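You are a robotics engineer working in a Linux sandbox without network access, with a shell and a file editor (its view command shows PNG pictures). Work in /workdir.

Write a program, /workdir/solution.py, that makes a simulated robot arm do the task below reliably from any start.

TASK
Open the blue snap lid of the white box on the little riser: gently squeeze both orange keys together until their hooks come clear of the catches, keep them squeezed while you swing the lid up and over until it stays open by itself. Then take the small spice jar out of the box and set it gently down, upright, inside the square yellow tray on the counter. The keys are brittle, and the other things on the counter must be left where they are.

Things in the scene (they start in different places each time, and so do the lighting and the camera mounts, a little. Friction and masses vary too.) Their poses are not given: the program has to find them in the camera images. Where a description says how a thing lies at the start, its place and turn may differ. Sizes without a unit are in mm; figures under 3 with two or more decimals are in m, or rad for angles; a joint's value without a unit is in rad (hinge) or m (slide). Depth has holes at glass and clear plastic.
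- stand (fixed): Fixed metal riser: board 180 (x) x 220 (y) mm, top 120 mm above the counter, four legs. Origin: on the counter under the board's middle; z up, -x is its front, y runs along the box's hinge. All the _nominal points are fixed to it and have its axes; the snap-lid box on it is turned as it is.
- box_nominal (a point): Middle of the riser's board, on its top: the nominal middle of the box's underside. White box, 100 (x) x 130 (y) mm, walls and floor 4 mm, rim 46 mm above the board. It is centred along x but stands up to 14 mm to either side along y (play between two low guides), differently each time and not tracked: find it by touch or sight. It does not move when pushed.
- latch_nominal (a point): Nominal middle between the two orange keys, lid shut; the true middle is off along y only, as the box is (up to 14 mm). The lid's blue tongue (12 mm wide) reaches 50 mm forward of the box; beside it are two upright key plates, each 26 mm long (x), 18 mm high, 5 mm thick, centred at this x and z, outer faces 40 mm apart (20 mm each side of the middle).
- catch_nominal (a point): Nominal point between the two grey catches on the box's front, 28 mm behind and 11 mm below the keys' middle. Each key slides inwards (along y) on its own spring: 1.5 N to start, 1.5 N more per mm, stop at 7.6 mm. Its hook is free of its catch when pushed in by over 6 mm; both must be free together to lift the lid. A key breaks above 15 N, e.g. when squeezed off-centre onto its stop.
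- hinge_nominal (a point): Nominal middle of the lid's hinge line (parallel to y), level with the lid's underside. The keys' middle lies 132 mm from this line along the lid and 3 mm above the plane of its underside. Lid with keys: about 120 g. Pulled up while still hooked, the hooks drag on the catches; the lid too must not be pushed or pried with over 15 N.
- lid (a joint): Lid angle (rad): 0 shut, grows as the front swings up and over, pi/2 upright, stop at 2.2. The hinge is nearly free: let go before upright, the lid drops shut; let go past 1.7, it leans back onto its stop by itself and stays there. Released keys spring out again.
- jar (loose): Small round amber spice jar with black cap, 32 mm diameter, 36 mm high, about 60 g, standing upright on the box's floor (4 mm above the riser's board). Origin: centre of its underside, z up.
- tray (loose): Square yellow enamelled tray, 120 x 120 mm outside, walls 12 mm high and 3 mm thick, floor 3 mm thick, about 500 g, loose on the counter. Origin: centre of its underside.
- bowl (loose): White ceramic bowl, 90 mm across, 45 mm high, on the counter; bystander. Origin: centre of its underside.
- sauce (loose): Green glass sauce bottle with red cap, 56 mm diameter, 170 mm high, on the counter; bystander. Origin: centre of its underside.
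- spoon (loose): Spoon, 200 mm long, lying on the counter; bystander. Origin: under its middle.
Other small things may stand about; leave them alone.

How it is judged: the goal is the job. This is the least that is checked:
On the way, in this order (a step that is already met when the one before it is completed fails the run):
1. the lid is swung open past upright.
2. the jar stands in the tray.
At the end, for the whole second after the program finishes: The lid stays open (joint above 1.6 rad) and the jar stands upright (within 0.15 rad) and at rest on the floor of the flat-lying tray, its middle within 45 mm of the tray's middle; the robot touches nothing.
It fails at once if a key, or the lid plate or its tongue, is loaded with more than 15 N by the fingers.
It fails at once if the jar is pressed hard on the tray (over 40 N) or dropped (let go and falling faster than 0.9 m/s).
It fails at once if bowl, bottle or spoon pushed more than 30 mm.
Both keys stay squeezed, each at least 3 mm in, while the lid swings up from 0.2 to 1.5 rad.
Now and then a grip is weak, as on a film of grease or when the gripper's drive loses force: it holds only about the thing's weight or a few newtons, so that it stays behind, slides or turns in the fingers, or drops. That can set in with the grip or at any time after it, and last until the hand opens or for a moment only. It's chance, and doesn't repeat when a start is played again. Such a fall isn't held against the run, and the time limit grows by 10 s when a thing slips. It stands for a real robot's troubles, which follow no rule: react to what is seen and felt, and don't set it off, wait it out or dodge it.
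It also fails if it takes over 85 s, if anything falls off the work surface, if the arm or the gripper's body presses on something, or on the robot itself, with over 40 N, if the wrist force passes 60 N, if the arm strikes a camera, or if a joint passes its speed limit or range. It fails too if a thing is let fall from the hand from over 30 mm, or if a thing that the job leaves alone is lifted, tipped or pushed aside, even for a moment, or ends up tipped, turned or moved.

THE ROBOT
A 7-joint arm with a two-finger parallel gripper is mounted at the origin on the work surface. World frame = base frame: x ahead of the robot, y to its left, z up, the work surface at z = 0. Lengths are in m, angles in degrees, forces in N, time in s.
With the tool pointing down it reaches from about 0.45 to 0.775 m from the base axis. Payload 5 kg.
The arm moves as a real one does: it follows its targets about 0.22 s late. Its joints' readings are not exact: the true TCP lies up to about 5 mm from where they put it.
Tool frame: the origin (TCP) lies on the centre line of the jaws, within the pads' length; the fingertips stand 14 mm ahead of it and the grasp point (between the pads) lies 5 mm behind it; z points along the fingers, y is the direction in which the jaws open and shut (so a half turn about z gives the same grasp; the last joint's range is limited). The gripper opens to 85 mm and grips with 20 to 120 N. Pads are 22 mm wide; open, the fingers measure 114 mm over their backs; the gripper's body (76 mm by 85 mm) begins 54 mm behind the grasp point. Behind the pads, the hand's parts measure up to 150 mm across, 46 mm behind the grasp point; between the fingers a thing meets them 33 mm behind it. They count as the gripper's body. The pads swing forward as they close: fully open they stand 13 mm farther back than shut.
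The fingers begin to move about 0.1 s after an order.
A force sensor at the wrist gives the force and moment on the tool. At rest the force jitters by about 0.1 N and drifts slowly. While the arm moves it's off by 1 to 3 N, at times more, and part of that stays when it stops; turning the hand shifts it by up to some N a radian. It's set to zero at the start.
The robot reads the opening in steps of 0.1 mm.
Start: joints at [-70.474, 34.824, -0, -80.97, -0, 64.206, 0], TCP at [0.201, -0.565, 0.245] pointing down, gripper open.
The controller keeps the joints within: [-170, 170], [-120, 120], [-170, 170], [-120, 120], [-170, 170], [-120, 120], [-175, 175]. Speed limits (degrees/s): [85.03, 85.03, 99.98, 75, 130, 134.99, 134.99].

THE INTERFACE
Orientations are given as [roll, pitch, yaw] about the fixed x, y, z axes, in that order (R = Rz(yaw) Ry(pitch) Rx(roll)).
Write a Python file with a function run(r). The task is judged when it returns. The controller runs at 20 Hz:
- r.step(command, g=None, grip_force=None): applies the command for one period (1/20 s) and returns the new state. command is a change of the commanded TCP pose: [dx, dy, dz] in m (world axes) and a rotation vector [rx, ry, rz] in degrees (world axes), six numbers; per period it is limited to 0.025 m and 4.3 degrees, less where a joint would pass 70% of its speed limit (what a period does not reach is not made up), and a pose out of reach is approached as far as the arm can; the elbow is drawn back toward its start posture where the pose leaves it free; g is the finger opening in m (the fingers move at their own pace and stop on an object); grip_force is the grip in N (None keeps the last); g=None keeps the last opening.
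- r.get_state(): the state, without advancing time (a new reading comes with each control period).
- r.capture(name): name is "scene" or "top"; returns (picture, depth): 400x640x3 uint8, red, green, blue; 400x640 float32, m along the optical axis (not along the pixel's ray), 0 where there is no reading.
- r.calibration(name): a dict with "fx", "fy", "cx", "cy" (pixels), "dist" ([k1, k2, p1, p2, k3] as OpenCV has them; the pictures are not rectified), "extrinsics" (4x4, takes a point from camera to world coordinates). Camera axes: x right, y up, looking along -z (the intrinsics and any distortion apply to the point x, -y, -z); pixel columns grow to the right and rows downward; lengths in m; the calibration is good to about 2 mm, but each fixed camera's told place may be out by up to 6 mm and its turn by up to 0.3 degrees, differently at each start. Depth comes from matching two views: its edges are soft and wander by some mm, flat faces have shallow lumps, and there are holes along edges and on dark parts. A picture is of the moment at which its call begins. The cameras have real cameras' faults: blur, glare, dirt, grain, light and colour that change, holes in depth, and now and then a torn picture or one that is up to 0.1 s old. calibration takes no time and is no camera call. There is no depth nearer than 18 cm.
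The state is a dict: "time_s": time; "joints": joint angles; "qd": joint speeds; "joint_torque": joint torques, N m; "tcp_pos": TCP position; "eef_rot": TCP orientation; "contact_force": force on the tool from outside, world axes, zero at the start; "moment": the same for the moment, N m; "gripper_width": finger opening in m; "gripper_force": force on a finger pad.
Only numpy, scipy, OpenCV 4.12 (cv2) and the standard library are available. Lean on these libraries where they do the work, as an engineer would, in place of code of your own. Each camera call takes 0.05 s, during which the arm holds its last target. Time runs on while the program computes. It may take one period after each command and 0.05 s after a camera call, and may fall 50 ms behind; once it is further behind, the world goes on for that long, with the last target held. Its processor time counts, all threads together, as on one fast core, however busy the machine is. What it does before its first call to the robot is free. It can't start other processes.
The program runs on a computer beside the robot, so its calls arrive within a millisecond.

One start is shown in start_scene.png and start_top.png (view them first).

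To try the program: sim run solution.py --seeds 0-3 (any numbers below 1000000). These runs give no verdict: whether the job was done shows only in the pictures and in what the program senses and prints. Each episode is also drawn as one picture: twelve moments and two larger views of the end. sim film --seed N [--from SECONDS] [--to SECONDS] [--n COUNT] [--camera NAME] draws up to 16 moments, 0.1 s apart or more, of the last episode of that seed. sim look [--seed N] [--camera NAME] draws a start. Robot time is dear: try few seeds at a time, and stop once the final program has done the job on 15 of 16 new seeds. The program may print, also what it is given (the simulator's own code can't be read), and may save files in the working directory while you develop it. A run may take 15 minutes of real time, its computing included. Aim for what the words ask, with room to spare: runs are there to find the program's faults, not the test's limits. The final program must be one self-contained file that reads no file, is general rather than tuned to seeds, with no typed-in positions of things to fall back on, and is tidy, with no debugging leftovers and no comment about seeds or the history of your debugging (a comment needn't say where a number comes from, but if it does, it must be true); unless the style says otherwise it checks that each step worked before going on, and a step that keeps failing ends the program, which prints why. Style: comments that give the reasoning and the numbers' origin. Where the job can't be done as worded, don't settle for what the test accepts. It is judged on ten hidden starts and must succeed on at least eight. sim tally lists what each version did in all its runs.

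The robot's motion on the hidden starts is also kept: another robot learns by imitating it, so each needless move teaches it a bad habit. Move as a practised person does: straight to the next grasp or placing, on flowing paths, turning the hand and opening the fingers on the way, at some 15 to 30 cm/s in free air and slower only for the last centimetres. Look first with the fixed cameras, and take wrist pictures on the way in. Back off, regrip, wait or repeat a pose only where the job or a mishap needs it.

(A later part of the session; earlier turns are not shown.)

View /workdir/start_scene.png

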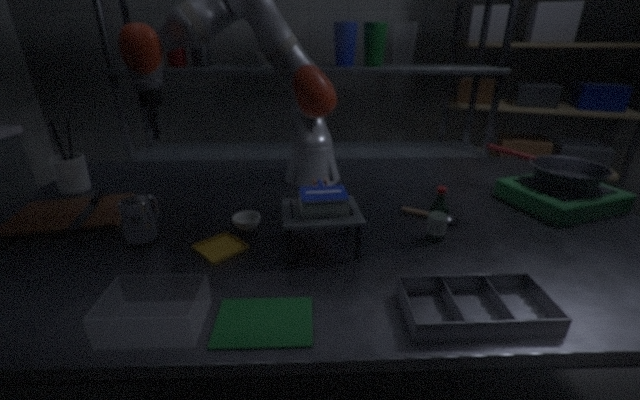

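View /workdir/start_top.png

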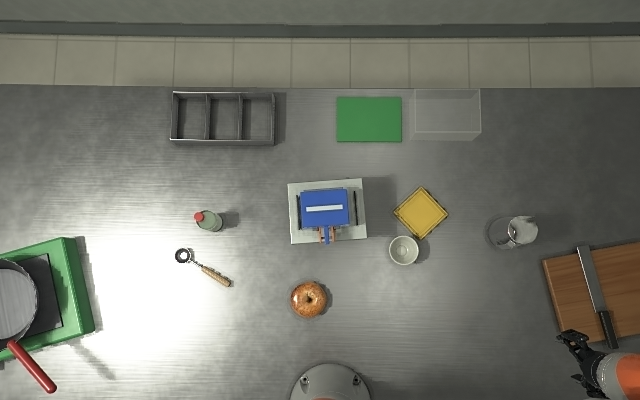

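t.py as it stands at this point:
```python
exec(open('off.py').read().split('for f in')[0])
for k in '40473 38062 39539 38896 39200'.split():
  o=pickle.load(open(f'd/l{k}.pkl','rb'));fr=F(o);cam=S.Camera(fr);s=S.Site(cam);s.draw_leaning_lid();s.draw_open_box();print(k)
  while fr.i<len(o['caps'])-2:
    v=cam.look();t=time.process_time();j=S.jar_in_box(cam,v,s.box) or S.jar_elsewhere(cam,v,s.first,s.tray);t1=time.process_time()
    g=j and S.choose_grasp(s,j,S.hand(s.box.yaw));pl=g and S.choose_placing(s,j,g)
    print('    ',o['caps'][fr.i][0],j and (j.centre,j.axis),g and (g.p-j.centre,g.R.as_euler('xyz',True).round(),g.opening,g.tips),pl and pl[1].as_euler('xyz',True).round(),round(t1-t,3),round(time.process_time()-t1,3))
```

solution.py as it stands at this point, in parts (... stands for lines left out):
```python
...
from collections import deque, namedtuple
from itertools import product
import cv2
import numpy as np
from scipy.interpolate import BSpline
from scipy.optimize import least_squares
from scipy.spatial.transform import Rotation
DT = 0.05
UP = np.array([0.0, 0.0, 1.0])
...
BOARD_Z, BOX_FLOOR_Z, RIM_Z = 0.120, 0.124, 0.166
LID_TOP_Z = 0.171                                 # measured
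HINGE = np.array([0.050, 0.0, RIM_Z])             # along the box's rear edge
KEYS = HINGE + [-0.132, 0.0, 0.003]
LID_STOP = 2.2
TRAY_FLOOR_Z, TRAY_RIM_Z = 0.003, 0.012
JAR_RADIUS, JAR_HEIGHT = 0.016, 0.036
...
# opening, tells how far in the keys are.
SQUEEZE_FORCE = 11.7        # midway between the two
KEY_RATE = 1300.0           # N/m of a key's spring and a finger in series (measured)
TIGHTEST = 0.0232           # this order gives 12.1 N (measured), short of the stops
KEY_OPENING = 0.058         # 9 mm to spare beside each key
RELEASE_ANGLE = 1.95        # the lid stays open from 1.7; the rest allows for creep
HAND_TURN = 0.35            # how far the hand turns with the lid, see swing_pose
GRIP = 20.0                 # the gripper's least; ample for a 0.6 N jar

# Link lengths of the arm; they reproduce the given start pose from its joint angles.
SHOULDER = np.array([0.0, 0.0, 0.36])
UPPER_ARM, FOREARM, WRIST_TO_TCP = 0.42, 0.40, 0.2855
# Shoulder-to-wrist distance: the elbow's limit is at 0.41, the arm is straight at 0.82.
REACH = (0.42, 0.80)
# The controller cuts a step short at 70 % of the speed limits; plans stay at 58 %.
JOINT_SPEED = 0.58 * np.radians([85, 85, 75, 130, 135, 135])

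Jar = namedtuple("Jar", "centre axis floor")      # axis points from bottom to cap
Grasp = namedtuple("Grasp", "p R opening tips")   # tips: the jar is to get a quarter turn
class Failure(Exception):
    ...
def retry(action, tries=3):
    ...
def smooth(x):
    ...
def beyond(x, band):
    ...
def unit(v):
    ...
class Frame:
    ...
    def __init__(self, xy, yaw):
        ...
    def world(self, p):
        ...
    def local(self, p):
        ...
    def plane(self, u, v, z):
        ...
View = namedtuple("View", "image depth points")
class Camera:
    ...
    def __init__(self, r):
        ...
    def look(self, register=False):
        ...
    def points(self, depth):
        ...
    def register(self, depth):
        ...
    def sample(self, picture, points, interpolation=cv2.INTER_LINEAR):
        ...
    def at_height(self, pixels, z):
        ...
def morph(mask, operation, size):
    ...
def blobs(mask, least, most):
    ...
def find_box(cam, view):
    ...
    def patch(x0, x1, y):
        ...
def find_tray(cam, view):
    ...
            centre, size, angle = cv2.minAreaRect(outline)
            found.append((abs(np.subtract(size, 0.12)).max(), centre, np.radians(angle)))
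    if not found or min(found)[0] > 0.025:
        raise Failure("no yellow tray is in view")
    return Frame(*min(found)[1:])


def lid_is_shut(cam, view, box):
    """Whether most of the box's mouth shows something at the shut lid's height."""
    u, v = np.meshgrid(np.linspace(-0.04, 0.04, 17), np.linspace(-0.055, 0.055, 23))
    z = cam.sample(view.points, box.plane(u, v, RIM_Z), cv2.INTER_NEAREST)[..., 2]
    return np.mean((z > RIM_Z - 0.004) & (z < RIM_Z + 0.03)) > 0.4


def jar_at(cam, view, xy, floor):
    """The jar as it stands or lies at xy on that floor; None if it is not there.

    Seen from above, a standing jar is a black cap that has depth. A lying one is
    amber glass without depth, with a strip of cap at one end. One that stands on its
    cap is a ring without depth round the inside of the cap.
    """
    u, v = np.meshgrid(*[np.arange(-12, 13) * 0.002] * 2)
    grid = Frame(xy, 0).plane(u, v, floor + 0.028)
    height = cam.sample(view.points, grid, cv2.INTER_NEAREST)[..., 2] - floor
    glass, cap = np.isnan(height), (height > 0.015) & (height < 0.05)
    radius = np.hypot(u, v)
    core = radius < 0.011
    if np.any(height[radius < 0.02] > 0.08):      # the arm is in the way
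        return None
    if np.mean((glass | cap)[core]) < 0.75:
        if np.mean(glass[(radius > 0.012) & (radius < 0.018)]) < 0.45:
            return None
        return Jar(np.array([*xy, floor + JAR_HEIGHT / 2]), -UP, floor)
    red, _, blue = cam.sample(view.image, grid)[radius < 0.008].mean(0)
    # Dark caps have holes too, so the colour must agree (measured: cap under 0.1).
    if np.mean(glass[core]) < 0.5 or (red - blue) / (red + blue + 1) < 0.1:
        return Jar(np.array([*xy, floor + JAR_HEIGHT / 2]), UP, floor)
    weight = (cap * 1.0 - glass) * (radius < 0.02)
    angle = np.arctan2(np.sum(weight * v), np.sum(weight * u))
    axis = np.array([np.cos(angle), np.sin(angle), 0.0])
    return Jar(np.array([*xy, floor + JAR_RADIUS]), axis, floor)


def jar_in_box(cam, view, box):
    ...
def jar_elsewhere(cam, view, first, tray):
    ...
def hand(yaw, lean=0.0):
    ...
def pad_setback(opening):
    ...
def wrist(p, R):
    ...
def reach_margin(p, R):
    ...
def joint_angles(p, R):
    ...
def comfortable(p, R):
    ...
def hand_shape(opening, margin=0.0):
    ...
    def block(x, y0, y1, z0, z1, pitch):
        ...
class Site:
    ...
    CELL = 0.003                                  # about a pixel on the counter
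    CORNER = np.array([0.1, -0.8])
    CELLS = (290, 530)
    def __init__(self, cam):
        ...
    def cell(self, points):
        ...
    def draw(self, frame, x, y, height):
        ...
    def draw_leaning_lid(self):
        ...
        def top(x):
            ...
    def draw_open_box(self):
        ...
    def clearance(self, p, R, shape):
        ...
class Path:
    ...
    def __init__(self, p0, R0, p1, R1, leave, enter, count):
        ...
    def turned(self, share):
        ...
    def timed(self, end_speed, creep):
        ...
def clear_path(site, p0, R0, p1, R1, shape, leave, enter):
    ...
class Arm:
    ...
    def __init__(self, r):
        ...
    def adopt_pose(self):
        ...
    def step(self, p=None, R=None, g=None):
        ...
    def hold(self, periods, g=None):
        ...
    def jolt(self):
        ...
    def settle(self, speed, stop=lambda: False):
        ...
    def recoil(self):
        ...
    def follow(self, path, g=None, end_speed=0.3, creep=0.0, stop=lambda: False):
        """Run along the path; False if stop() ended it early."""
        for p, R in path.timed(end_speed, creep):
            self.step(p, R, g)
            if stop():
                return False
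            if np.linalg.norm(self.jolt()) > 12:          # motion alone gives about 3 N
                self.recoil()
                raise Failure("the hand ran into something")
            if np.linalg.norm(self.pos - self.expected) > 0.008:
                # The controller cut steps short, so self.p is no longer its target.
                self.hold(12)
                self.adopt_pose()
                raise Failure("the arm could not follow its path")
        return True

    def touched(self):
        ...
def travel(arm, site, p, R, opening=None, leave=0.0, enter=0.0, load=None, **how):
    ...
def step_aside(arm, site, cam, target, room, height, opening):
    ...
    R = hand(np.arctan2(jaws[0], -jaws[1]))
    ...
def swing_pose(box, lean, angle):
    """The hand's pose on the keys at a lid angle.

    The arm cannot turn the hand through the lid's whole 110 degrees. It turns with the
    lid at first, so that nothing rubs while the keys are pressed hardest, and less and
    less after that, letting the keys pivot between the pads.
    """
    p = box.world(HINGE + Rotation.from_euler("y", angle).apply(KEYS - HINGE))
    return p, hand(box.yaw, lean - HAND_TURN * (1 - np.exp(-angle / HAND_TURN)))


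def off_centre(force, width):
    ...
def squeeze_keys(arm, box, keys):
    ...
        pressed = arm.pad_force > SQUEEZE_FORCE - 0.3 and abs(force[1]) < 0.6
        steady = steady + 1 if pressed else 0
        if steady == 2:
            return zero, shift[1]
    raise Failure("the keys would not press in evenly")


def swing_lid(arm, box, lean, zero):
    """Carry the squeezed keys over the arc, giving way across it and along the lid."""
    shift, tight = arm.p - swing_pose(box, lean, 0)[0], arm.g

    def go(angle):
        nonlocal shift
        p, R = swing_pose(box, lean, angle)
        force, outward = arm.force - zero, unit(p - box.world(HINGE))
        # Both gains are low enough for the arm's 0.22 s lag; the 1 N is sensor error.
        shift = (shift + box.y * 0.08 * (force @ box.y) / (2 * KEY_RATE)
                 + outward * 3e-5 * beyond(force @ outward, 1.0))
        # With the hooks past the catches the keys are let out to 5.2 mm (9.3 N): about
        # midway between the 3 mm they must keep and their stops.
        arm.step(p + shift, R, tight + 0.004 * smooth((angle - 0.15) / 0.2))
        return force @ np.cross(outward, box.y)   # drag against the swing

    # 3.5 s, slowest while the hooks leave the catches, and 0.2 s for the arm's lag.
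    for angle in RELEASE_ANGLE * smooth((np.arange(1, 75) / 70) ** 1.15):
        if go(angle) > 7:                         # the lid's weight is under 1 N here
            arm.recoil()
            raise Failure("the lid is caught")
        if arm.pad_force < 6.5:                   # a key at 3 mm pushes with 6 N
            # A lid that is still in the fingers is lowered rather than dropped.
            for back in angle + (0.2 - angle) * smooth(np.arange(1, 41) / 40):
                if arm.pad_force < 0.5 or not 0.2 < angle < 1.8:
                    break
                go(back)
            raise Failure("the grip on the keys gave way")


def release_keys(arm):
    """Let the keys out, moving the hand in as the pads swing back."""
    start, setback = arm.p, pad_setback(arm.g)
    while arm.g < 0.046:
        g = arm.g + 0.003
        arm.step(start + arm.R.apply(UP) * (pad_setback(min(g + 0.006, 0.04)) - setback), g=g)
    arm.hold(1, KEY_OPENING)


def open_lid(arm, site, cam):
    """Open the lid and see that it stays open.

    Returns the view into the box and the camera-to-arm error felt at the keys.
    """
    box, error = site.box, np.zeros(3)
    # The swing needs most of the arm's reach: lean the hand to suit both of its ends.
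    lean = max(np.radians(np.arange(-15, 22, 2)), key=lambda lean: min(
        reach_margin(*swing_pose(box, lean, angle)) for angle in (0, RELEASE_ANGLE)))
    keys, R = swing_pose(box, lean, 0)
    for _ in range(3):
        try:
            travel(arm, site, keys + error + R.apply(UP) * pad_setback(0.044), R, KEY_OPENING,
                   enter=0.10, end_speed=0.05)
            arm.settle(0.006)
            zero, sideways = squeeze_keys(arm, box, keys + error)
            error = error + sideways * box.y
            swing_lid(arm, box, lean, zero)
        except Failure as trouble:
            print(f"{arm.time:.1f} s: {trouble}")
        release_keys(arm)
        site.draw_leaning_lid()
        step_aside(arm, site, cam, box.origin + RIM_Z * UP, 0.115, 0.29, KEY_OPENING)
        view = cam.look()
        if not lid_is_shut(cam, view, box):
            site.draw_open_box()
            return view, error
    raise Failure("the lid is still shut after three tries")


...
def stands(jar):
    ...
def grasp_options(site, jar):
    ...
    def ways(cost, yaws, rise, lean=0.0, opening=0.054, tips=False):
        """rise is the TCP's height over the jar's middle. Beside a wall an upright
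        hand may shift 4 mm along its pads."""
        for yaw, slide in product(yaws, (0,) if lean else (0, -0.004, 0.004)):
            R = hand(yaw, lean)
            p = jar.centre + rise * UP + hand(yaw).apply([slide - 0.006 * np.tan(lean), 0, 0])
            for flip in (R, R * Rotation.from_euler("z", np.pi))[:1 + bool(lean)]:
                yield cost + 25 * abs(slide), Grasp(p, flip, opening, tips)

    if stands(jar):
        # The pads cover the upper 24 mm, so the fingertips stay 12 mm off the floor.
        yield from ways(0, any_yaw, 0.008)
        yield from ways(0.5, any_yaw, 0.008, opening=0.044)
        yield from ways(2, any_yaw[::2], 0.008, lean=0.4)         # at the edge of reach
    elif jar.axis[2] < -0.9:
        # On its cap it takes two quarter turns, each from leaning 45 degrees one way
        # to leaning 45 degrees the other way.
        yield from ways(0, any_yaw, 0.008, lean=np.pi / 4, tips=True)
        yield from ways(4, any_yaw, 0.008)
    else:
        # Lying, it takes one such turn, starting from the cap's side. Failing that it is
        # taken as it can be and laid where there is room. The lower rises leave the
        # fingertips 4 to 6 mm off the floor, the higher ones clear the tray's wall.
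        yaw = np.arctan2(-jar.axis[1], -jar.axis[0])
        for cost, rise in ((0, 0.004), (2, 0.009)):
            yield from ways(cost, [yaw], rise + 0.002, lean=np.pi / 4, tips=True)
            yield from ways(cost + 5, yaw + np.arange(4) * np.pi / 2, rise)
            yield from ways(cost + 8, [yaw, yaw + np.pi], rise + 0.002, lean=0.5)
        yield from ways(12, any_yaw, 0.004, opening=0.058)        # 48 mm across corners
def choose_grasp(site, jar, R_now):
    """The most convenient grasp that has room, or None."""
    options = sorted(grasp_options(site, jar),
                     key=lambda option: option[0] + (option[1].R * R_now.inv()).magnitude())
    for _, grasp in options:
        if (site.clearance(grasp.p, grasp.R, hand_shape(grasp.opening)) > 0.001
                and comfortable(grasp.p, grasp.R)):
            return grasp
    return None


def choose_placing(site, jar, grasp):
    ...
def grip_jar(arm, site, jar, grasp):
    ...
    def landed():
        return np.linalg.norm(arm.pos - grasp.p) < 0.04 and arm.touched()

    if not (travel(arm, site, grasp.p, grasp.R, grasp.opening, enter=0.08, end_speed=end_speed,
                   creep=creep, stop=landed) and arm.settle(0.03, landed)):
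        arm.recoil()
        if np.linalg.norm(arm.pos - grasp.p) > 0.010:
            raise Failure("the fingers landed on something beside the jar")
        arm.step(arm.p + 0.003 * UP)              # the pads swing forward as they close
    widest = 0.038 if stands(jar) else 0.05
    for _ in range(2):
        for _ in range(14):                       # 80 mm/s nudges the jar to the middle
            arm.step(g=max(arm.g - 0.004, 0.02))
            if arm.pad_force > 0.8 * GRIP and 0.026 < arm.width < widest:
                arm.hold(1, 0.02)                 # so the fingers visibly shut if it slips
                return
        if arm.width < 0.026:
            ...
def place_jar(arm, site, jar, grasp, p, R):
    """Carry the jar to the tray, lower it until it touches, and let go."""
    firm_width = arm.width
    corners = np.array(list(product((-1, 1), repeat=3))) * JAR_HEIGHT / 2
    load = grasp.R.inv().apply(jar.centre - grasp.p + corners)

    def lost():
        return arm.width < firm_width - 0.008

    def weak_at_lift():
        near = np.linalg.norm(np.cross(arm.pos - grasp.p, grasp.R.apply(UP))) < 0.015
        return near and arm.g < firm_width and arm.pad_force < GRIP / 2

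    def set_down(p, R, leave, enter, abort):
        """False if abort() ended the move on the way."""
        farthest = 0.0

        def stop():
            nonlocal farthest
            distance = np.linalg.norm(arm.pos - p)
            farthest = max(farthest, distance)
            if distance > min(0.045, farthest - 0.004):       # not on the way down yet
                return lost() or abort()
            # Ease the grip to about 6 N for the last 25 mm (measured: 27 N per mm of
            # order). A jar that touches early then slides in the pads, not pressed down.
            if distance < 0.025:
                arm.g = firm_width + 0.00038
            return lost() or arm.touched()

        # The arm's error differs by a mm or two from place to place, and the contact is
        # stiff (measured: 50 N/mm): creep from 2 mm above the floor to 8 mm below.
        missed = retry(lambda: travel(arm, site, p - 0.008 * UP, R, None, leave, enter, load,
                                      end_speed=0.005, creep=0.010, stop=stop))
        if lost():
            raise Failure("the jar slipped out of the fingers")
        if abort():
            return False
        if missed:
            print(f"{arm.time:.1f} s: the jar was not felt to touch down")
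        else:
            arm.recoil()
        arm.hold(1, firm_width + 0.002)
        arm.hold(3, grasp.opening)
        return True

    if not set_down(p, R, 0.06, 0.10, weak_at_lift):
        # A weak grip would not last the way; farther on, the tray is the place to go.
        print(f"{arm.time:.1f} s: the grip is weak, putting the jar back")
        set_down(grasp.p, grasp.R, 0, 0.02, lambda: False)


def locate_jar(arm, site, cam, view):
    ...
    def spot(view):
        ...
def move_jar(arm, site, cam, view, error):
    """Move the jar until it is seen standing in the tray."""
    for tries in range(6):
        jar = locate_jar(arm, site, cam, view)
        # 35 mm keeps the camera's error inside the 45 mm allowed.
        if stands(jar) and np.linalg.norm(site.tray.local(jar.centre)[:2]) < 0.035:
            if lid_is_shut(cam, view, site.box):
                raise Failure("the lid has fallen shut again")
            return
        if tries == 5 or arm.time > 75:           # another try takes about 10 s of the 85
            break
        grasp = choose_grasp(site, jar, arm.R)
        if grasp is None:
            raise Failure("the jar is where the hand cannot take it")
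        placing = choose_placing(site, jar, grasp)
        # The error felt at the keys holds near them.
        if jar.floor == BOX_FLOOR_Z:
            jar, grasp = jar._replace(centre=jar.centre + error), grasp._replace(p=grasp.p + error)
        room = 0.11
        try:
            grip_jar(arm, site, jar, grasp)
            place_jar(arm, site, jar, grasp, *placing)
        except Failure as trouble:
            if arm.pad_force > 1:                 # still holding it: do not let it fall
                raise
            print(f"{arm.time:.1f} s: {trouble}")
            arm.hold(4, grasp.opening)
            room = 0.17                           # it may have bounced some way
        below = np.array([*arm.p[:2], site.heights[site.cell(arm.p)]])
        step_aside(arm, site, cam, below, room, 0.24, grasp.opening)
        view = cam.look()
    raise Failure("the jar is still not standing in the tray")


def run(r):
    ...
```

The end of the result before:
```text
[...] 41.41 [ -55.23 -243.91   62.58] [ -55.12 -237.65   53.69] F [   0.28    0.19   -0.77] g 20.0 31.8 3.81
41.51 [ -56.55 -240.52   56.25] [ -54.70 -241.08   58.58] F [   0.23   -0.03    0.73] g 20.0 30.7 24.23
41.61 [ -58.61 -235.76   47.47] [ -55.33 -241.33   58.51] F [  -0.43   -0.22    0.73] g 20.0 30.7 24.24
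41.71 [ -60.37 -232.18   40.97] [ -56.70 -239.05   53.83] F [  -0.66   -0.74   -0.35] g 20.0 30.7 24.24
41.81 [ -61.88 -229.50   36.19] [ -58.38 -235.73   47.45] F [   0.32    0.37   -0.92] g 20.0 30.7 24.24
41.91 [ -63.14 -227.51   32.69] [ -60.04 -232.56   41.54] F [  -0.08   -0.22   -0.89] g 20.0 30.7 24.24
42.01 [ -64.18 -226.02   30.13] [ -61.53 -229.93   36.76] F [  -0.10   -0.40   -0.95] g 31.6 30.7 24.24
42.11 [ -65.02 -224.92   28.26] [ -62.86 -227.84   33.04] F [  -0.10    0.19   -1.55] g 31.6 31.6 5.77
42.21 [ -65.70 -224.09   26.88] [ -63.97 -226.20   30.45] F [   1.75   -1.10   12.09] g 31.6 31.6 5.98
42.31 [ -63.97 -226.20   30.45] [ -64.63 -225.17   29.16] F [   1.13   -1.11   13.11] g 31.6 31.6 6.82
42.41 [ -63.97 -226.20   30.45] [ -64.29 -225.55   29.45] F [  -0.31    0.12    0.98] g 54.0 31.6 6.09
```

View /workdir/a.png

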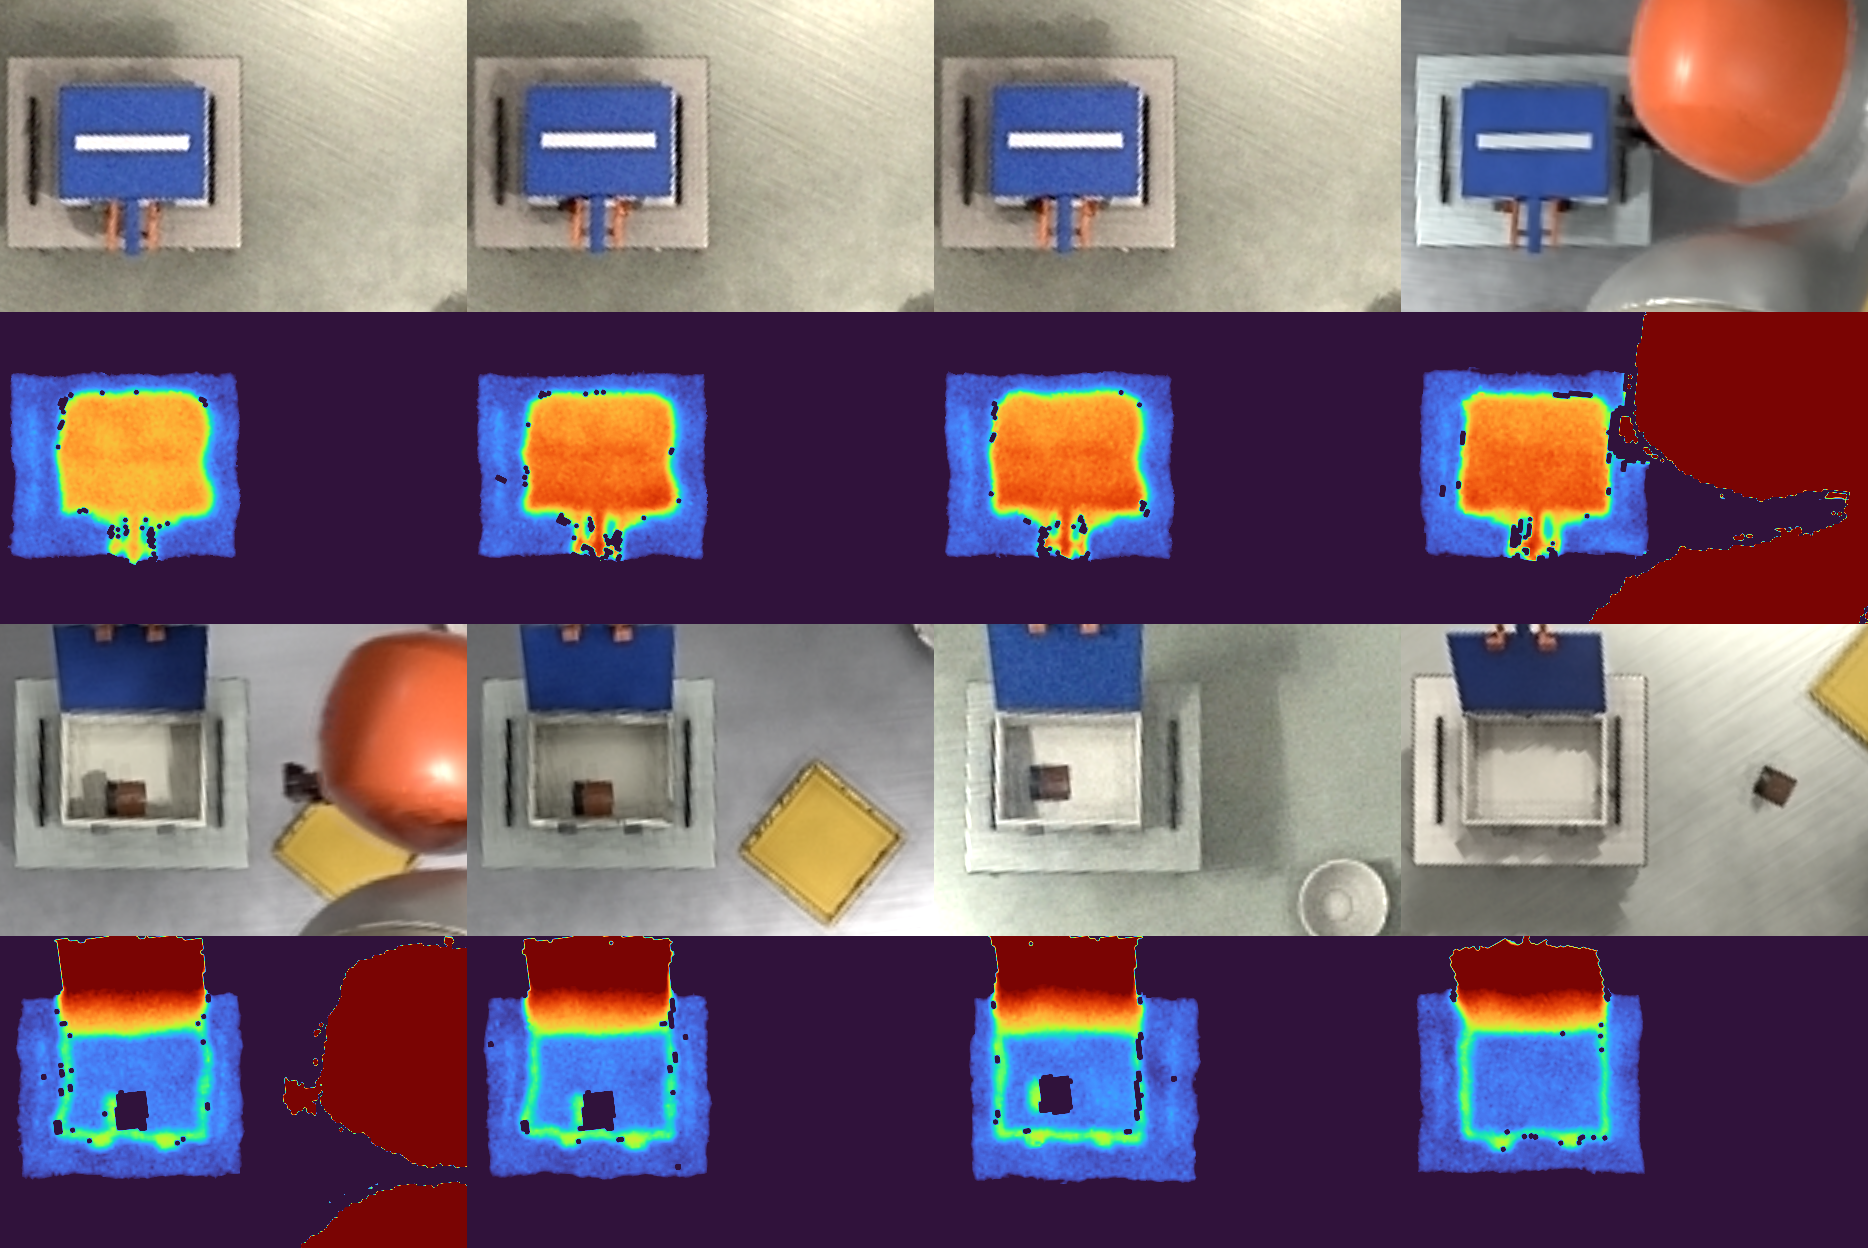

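```bash
cd /workdir; python3 - <<'E'
s=open('solution.py').read()
def rep(a,b):
    global s
    assert s.count(a)==1,a
    s=s.replace(a,b)
a=s.index("def lid_is_shut");b=s.index("def jar_at")
s=s[:a]+'''def lid_angle(cam, view, box):
    """The angle of a lid that is shut or ajar; None if the box's mouth is free."""
    u, v = np.meshgrid(np.linspace(-0.04, 0.02, 21), np.linspace(-0.055, 0.055, 37))
    z = cam.sample(view.points, box.plane(u, v, LID_TOP_Z), cv2.INTER_NEAREST)[..., 2]
    on_lid = (z > RIM_Z - 0.004) & (z < RIM_Z + 0.04)
    if np.mean(on_lid) < 0.4:
        return None
    return max(0.0, float(np.median(((z - LID_TOP_Z) / (HINGE[0] - u))[on_lid])))


'''+s[b:]
rep("if lid_is_shut(cam, view, site.box):","if lid_angle(cam, view, site.box) is not None:")
rep('''    p = box.world(HINGE + Rotation.from_euler("y", angle).apply(KEYS - HINGE))
    return p, hand(box.yaw, lean - HAND_TURN * (1 - np.exp(-angle / HAND_TURN)))
''','''    keys = box.world(HINGE + Rotation.from_euler("y", angle).apply(KEYS - HINGE))
    R = hand(box.yaw, lean - HAND_TURN * (1 - np.exp(-angle / HAND_TURN)))
    # The fingertips go 11 mm past the keys' middle: over the whole plate, yet well short
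    # of the hooks at 28 mm, towards which they point once the lid is up.
    return keys - 0.003 * R.apply(UP), R
''')
a=s.index("def swing_lid");b=s.index("def release_keys")
s=s[:a]+'''def swing_lid(arm, box, lean, start, zero):
    """Carry the squeezed keys over the arc, giving way across it and along the lid."""
    shift, tight = arm.p - swing_pose(box, lean, start)[0], arm.g

    def go(angle):
        """One period towards the angle; returns what is wrong, if anything."""
        nonlocal shift
        p, R = swing_pose(box, lean, angle)
        force, outward = arm.force - zero, unit(p - box.world(HINGE))
        # Both gains are low enough for the arm's 0.22 s lag; the 1 N is sensor error.
        shift = (shift + box.y * 0.08 * (force @ box.y) / (2 * KEY_RATE)
                 + outward * 3e-5 * beyond(force @ outward, 1.0))
        # With the hooks past the catches the keys are let out to 5.2 mm (9.3 N): about
        # midway between the 3 mm they must keep and their stops.
        arm.step(p + shift, R, tight + 0.004 * smooth((angle - 0.15) / 0.2))
        if arm.pad_force < 6.5:                   # a key at 3 mm pushes with 6 N
            return "the grip on the keys gave way"
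        # The lid's weight drags with under 1 N; 12.7 N means a key is at its stop.
        if (force @ np.cross(outward, box.y) > 7 or np.linalg.norm(force) > 12
                or arm.pad_force > 12.7):
            return "the lid is caught"
        return None

    # 3.5 s, slowest while the hooks leave the catches, and 0.2 s for the arm's lag.
    angles = start + (RELEASE_ANGLE - start) * smooth((np.arange(1, 75) / 70) ** 1.15)
    for i, angle in enumerate(angles):
        trouble = go(angle)
        if trouble:
            # A lid that is still in the fingers is lowered rather than dropped, starting
            # from where the arm is: four periods behind. Unsqueezed hooks would land on
            # the catches, so it is let go just above them.
            reached = angles[max(i - 4, 0)]
            if 0.15 < reached < 1.8:
                for back in reached + (0.15 - reached) * smooth(np.arange(45) / 40):
                    if arm.pad_force < 0.5:
                        break
                    go(back)
            else:
                arm.recoil()
            raise Failure(trouble)


'''+s[b:]
rep('''    keys, R = swing_pose(box, lean, 0)
    for _ in range(3):
        try:
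''','''    angle = 0.0                                   # a fallen lid rests ajar on its catches
    for _ in range(3):
        keys, R = swing_pose(box, lean, angle)
        try:
''')
rep("swing_lid(arm, box, lean, zero)\n        except","swing_lid(arm, box, lean, angle, zero)\n        except")
rep("        if not lid_is_shut(cam, view, box):\n","        angle = lid_angle(cam, view, box)\n        if angle is None:\n")
rep('''            if np.linalg.norm(self.jolt()) > 12:          # motion alone gives about 3 N
''','''            # Motion alone gives about 3 N.
            if min(np.linalg.norm(self.jolt()), np.linalg.norm(self.force)) > 12:
''')
# placing
rep("    firm_width = arm.width\n","")
rep("return arm.width < firm_width - 0.008","return arm.width < EMPTY")
rep("return near and arm.g < firm_width and arm.pad_force < GRIP / 2","return near and arm.g == SHUT and 0.2 < arm.pad_force < GRIP / 2")
rep('''            if distance < 0.025:
                arm.g = firm_width + 0.00038''','''            if distance < 0.025 and arm.g == SHUT and arm.pad_force > 0.9 * GRIP:
                arm.g = arm.width + 0.00038''')
rep("arm.hold(1, firm_width + 0.002)","arm.hold(1, arm.width + 0.002)")
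rep("max(arm.g - 0.004, 0.02)","max(arm.g - 0.004, SHUT)")
rep("0.026 < arm.width < widest","EMPTY < arm.width < widest")
rep("arm.hold(1, 0.02)                 # so the fingers visibly shut if it slips","arm.hold(1, SHUT)")
rep("if arm.width < 0.026:","if arm.width < EMPTY:")
rep('''ample for a 0.6 N jar
''','''ample for a 0.6 N jar
SHUT = 0.020                # order for gripping the 32 mm jar, so that a loss shows:
EMPTY = 0.026               # fingers closer than this hold nothing
''')
# grasps
rep('''        """rise is the TCP's height over the jar's middle. Beside a wall an upright
        hand may shift 4 mm along its pads."""
        for yaw, slide in product(yaws, (0,) if lean else (0, -0.004, 0.004)):
            R = hand(yaw, lean)
            p = jar.centre + rise * UP + hand(yaw).apply([slide - 0.006 * np.tan(lean), 0, 0])
            for flip in (R, R * Rotation.from_euler("z", np.pi))[:1 + bool(lean)]:
                yield cost + 25 * abs(slide), Grasp(p, flip, opening, tips)
''','''        """rise is the TCP's height over the jar's middle."""
        for yaw in yaws:
            R = hand(yaw, lean)
            p = jar.centre + rise * UP - 0.006 * np.tan(lean) * hand(yaw).apply([1, 0, 0])
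            yield cost, Grasp(p, R, opening, tips)
            if lean:                              # the same grasp with the jaws swapped
                yield cost, Grasp(p, R * Rotation.from_euler("z", np.pi), opening, tips)
''')
rep('''            yield from ways(cost + 8, [yaw, yaw + np.pi], rise + 0.002, lean=0.5)
''','''            yield from ways(cost + 6, square, rise, opening=0.046)
            for lean in (0.3, 0.5, np.pi / 4):
                yield from ways(cost + 8, square, rise + 0.002, lean)
''')
rep("ways(cost + 5, yaw + np.arange(4) * np.pi / 2, rise)","ways(cost + 5, square, rise)")
rep('''        for cost, rise in ((0''','''        square = yaw + np.arange(4) * np.pi / 2   # jaws on its sides or on its ends
        for cost, rise in ((0''')
rep('''        if (site.clearance(grasp.p, grasp.R, hand_shape(grasp.opening)) > 0.001
                and comfortable(grasp.p, grasp.R)):
            return grasp
''','''        # Beside a wall the hand may shift by up to 6 mm; the pads still meet the jar.
        shifts = np.array([(0, 0, 0), *product((-0.004, 0.004), (0, -0.004, 0.004), [0]),
                           (0, -0.005, 0), (0, 0.005, 0)])
        spots = grasp.p + grasp.R.apply(shifts) * [1, 1, 0]
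        free = site.clearance(spots, grasp.R, hand_shape(grasp.opening)) > 0.001
        if free.any() and comfortable(grasp.p, grasp.R):
            return grasp._replace(p=spots[free.argmax()])
''')
rep('''    options = sorted(grasp_options''','''    # Beside a wall the hand may shift by up to 6 mm; the pads still meet the jar.
    shifts = sorted(product((0, -0.004, 0.004), (0, -0.004, 0.004), [0]), key=np.linalg.norm)
    options = sorted(grasp_options''')
rep('''        # Beside a wall the hand may shift by up to 6 mm; the pads still meet the jar.
        shifts = np.array([(0, 0, 0), *product((-0.004, 0.004), (0, -0.004, 0.004), [0]),
                           (0, -0.005, 0), (0, 0.005, 0)])
''','')
open('solution.py','w').write(s)
E
sed -i "s/for k in '.*'.split/for k in '40473 38062 41034 36754 38491 38129'.split/; s/v=cam.look();t=/v=cam.look();print('lid',S.lid_angle(cam,v,s.box),S.lid_angle(cam,s.first,s.box),end='');t=/" t.py; python3 t.py
cat > t2.py <<'E'
exec(open('off.py').read().split('for f in')[0])
import cv2
o=pickle.load(open(f'd/l40473.pkl','rb'));fr=F(o);cam=S.Camera(fr);s=S.Site(cam);fr.i=8;v=cam.look()
m=cv2.matchTemplate
def mm(*a):
    x=m(*a);print(x.max(),np.unravel_index(x.argmax(),x.shape));return x
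cv2.matchTemplate=mm
print(S.jar_in_box(cam,v,s.box),S.jar_at(cam,v,s.box.world([-.013,.02,0])[:2],.124))
E
python3 t2.py
```

```text
40473
lid None 0.032219981801682625     11.15 (array([0.585, 0.061, 0.142]), array([0., 0., 1.])) (array([0.   , 0.   , 0.008]), array([180.,   0.,  -8.]), 0.054, False) [180.   0.  -8.] 0.006 0.004
lid None 0.032219981801682625     15.85 None None None 0.01 0.0
lid None 0.032219981801682625     18.2 None None None 0.012 0.0
lid None 0.032219981801682625     21.8 None None None 0.01 0.0
lid None 0.032219981801682625     25.4 None None None 0.011 0.0
38062
lid None 0.012140075365702309     11.35 (array([0.48 , 0.06 , 0.142]), array([0., 0., 1.])) (array([0.   , 0.   , 0.008]), array([180.,   0.,  -5.]), 0.054, False) [180.   0.  -5.] 0.005 0.004
lid None 0.012140075365702309     16.0 None None None 0.01 0.0
lid None 0.012140075365702309     18.2 (array([0.481, 0.072, 0.14 ]), array([-0.115,  0.993,  0.   ])) (array([-0.   , -0.004,  0.004]), array([180.,   0.,  -5.]), 0.058, False) [180.   0. -95.] 0.005 0.071
lid None 0.012140075365702309     18.65 (array([0.481, 0.072, 0.14 ]), array([-0.156,  0.988,  0.   ])) (array([-0.   , -0.004,  0.004]), array([180.,   0.,  -5.]), 0.058, False) [180.   0. -95.] 0.005 0.071
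41034
lid None 0.0003572457875960912     11.65 (array([0.493, 0.117, 0.142]), array([0., 0., 1.])) (array([0.   , 0.   , 0.008]), array([180.,   0., -33.]), 0.054, False) [180.   0. -33.] 0.005 0.004
lid None 0.0003572457875960912     16.85 (array([ 0.372, -0.087,  0.018]), array([0.883, 0.469, 0.   ])) (array([ 0.001, -0.002,  0.006]), array([180.,  17., -62.]), 0.054, False) [180.  17. -62.] 0.01 0.012
lid None 0.0003572457875960912     17.3 (array([ 0.372, -0.087,  0.018]), array([0.877, 0.481, 0.   ])) (array([ 0.001, -0.002,  0.006]), array([-180.,   17.,  -61.]), 0.054, False) [-180.   17.  -61.] 0.01 0.011
36754
lid 0.14715958600756768 0.01970291137695312     8.9 None None None 0.009 0.0
lid 0.1481491507905902 0.01970291137695312     16.9 None None None 0.009 0.0
lid 0.14439631592143665 0.01970291137695312     24.95 None None None 0.008 0.0
38491
lid 0.15844305356343585 0.026974315736808026     9.2 None None None 0.008 0.0
lid 0.1566032600453776 0.026974315736808026     17.1 None None None 0.009 0.0
lid 0.15085722718920025 0.026974315736808026     25.0 None None None 0.009 0.0
38129
lid None 0.015203890047575297     11.15 (array([0.564, 0.055, 0.142]), array([0., 0., 1.])) (array([0.   , 0.   , 0.008]), array([180.,   0., -22.]), 0.054, False) [180.   0. -22.] 0.005 0.004
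lid None 0.015203890047575297     19.05 (array([ 0.64 , -0.327,  0.021]), array([0., 0., 1.])) (array([0.   , 0.   , 0.008]), array([180.,   0., -22.]), 0.054, False) [180.   0. -22.] 0.011 0.003
lid None 0.015203890047575297     19.2 (array([ 0.64 , -0.328,  0.021]), array([0., 0., 1.])) (array([0.   , 0.   , 0.008]), array([180.,   0., -22.]), 0.054, False) [180.   0. -22.] 0.01 0.003
0.68383557 (np.int64(92), np.int64(61))
None Jar(centre=array([0.586, 0.07 , 0.142]), axis=array([0., 0., 1.]), floor=0.124)
```

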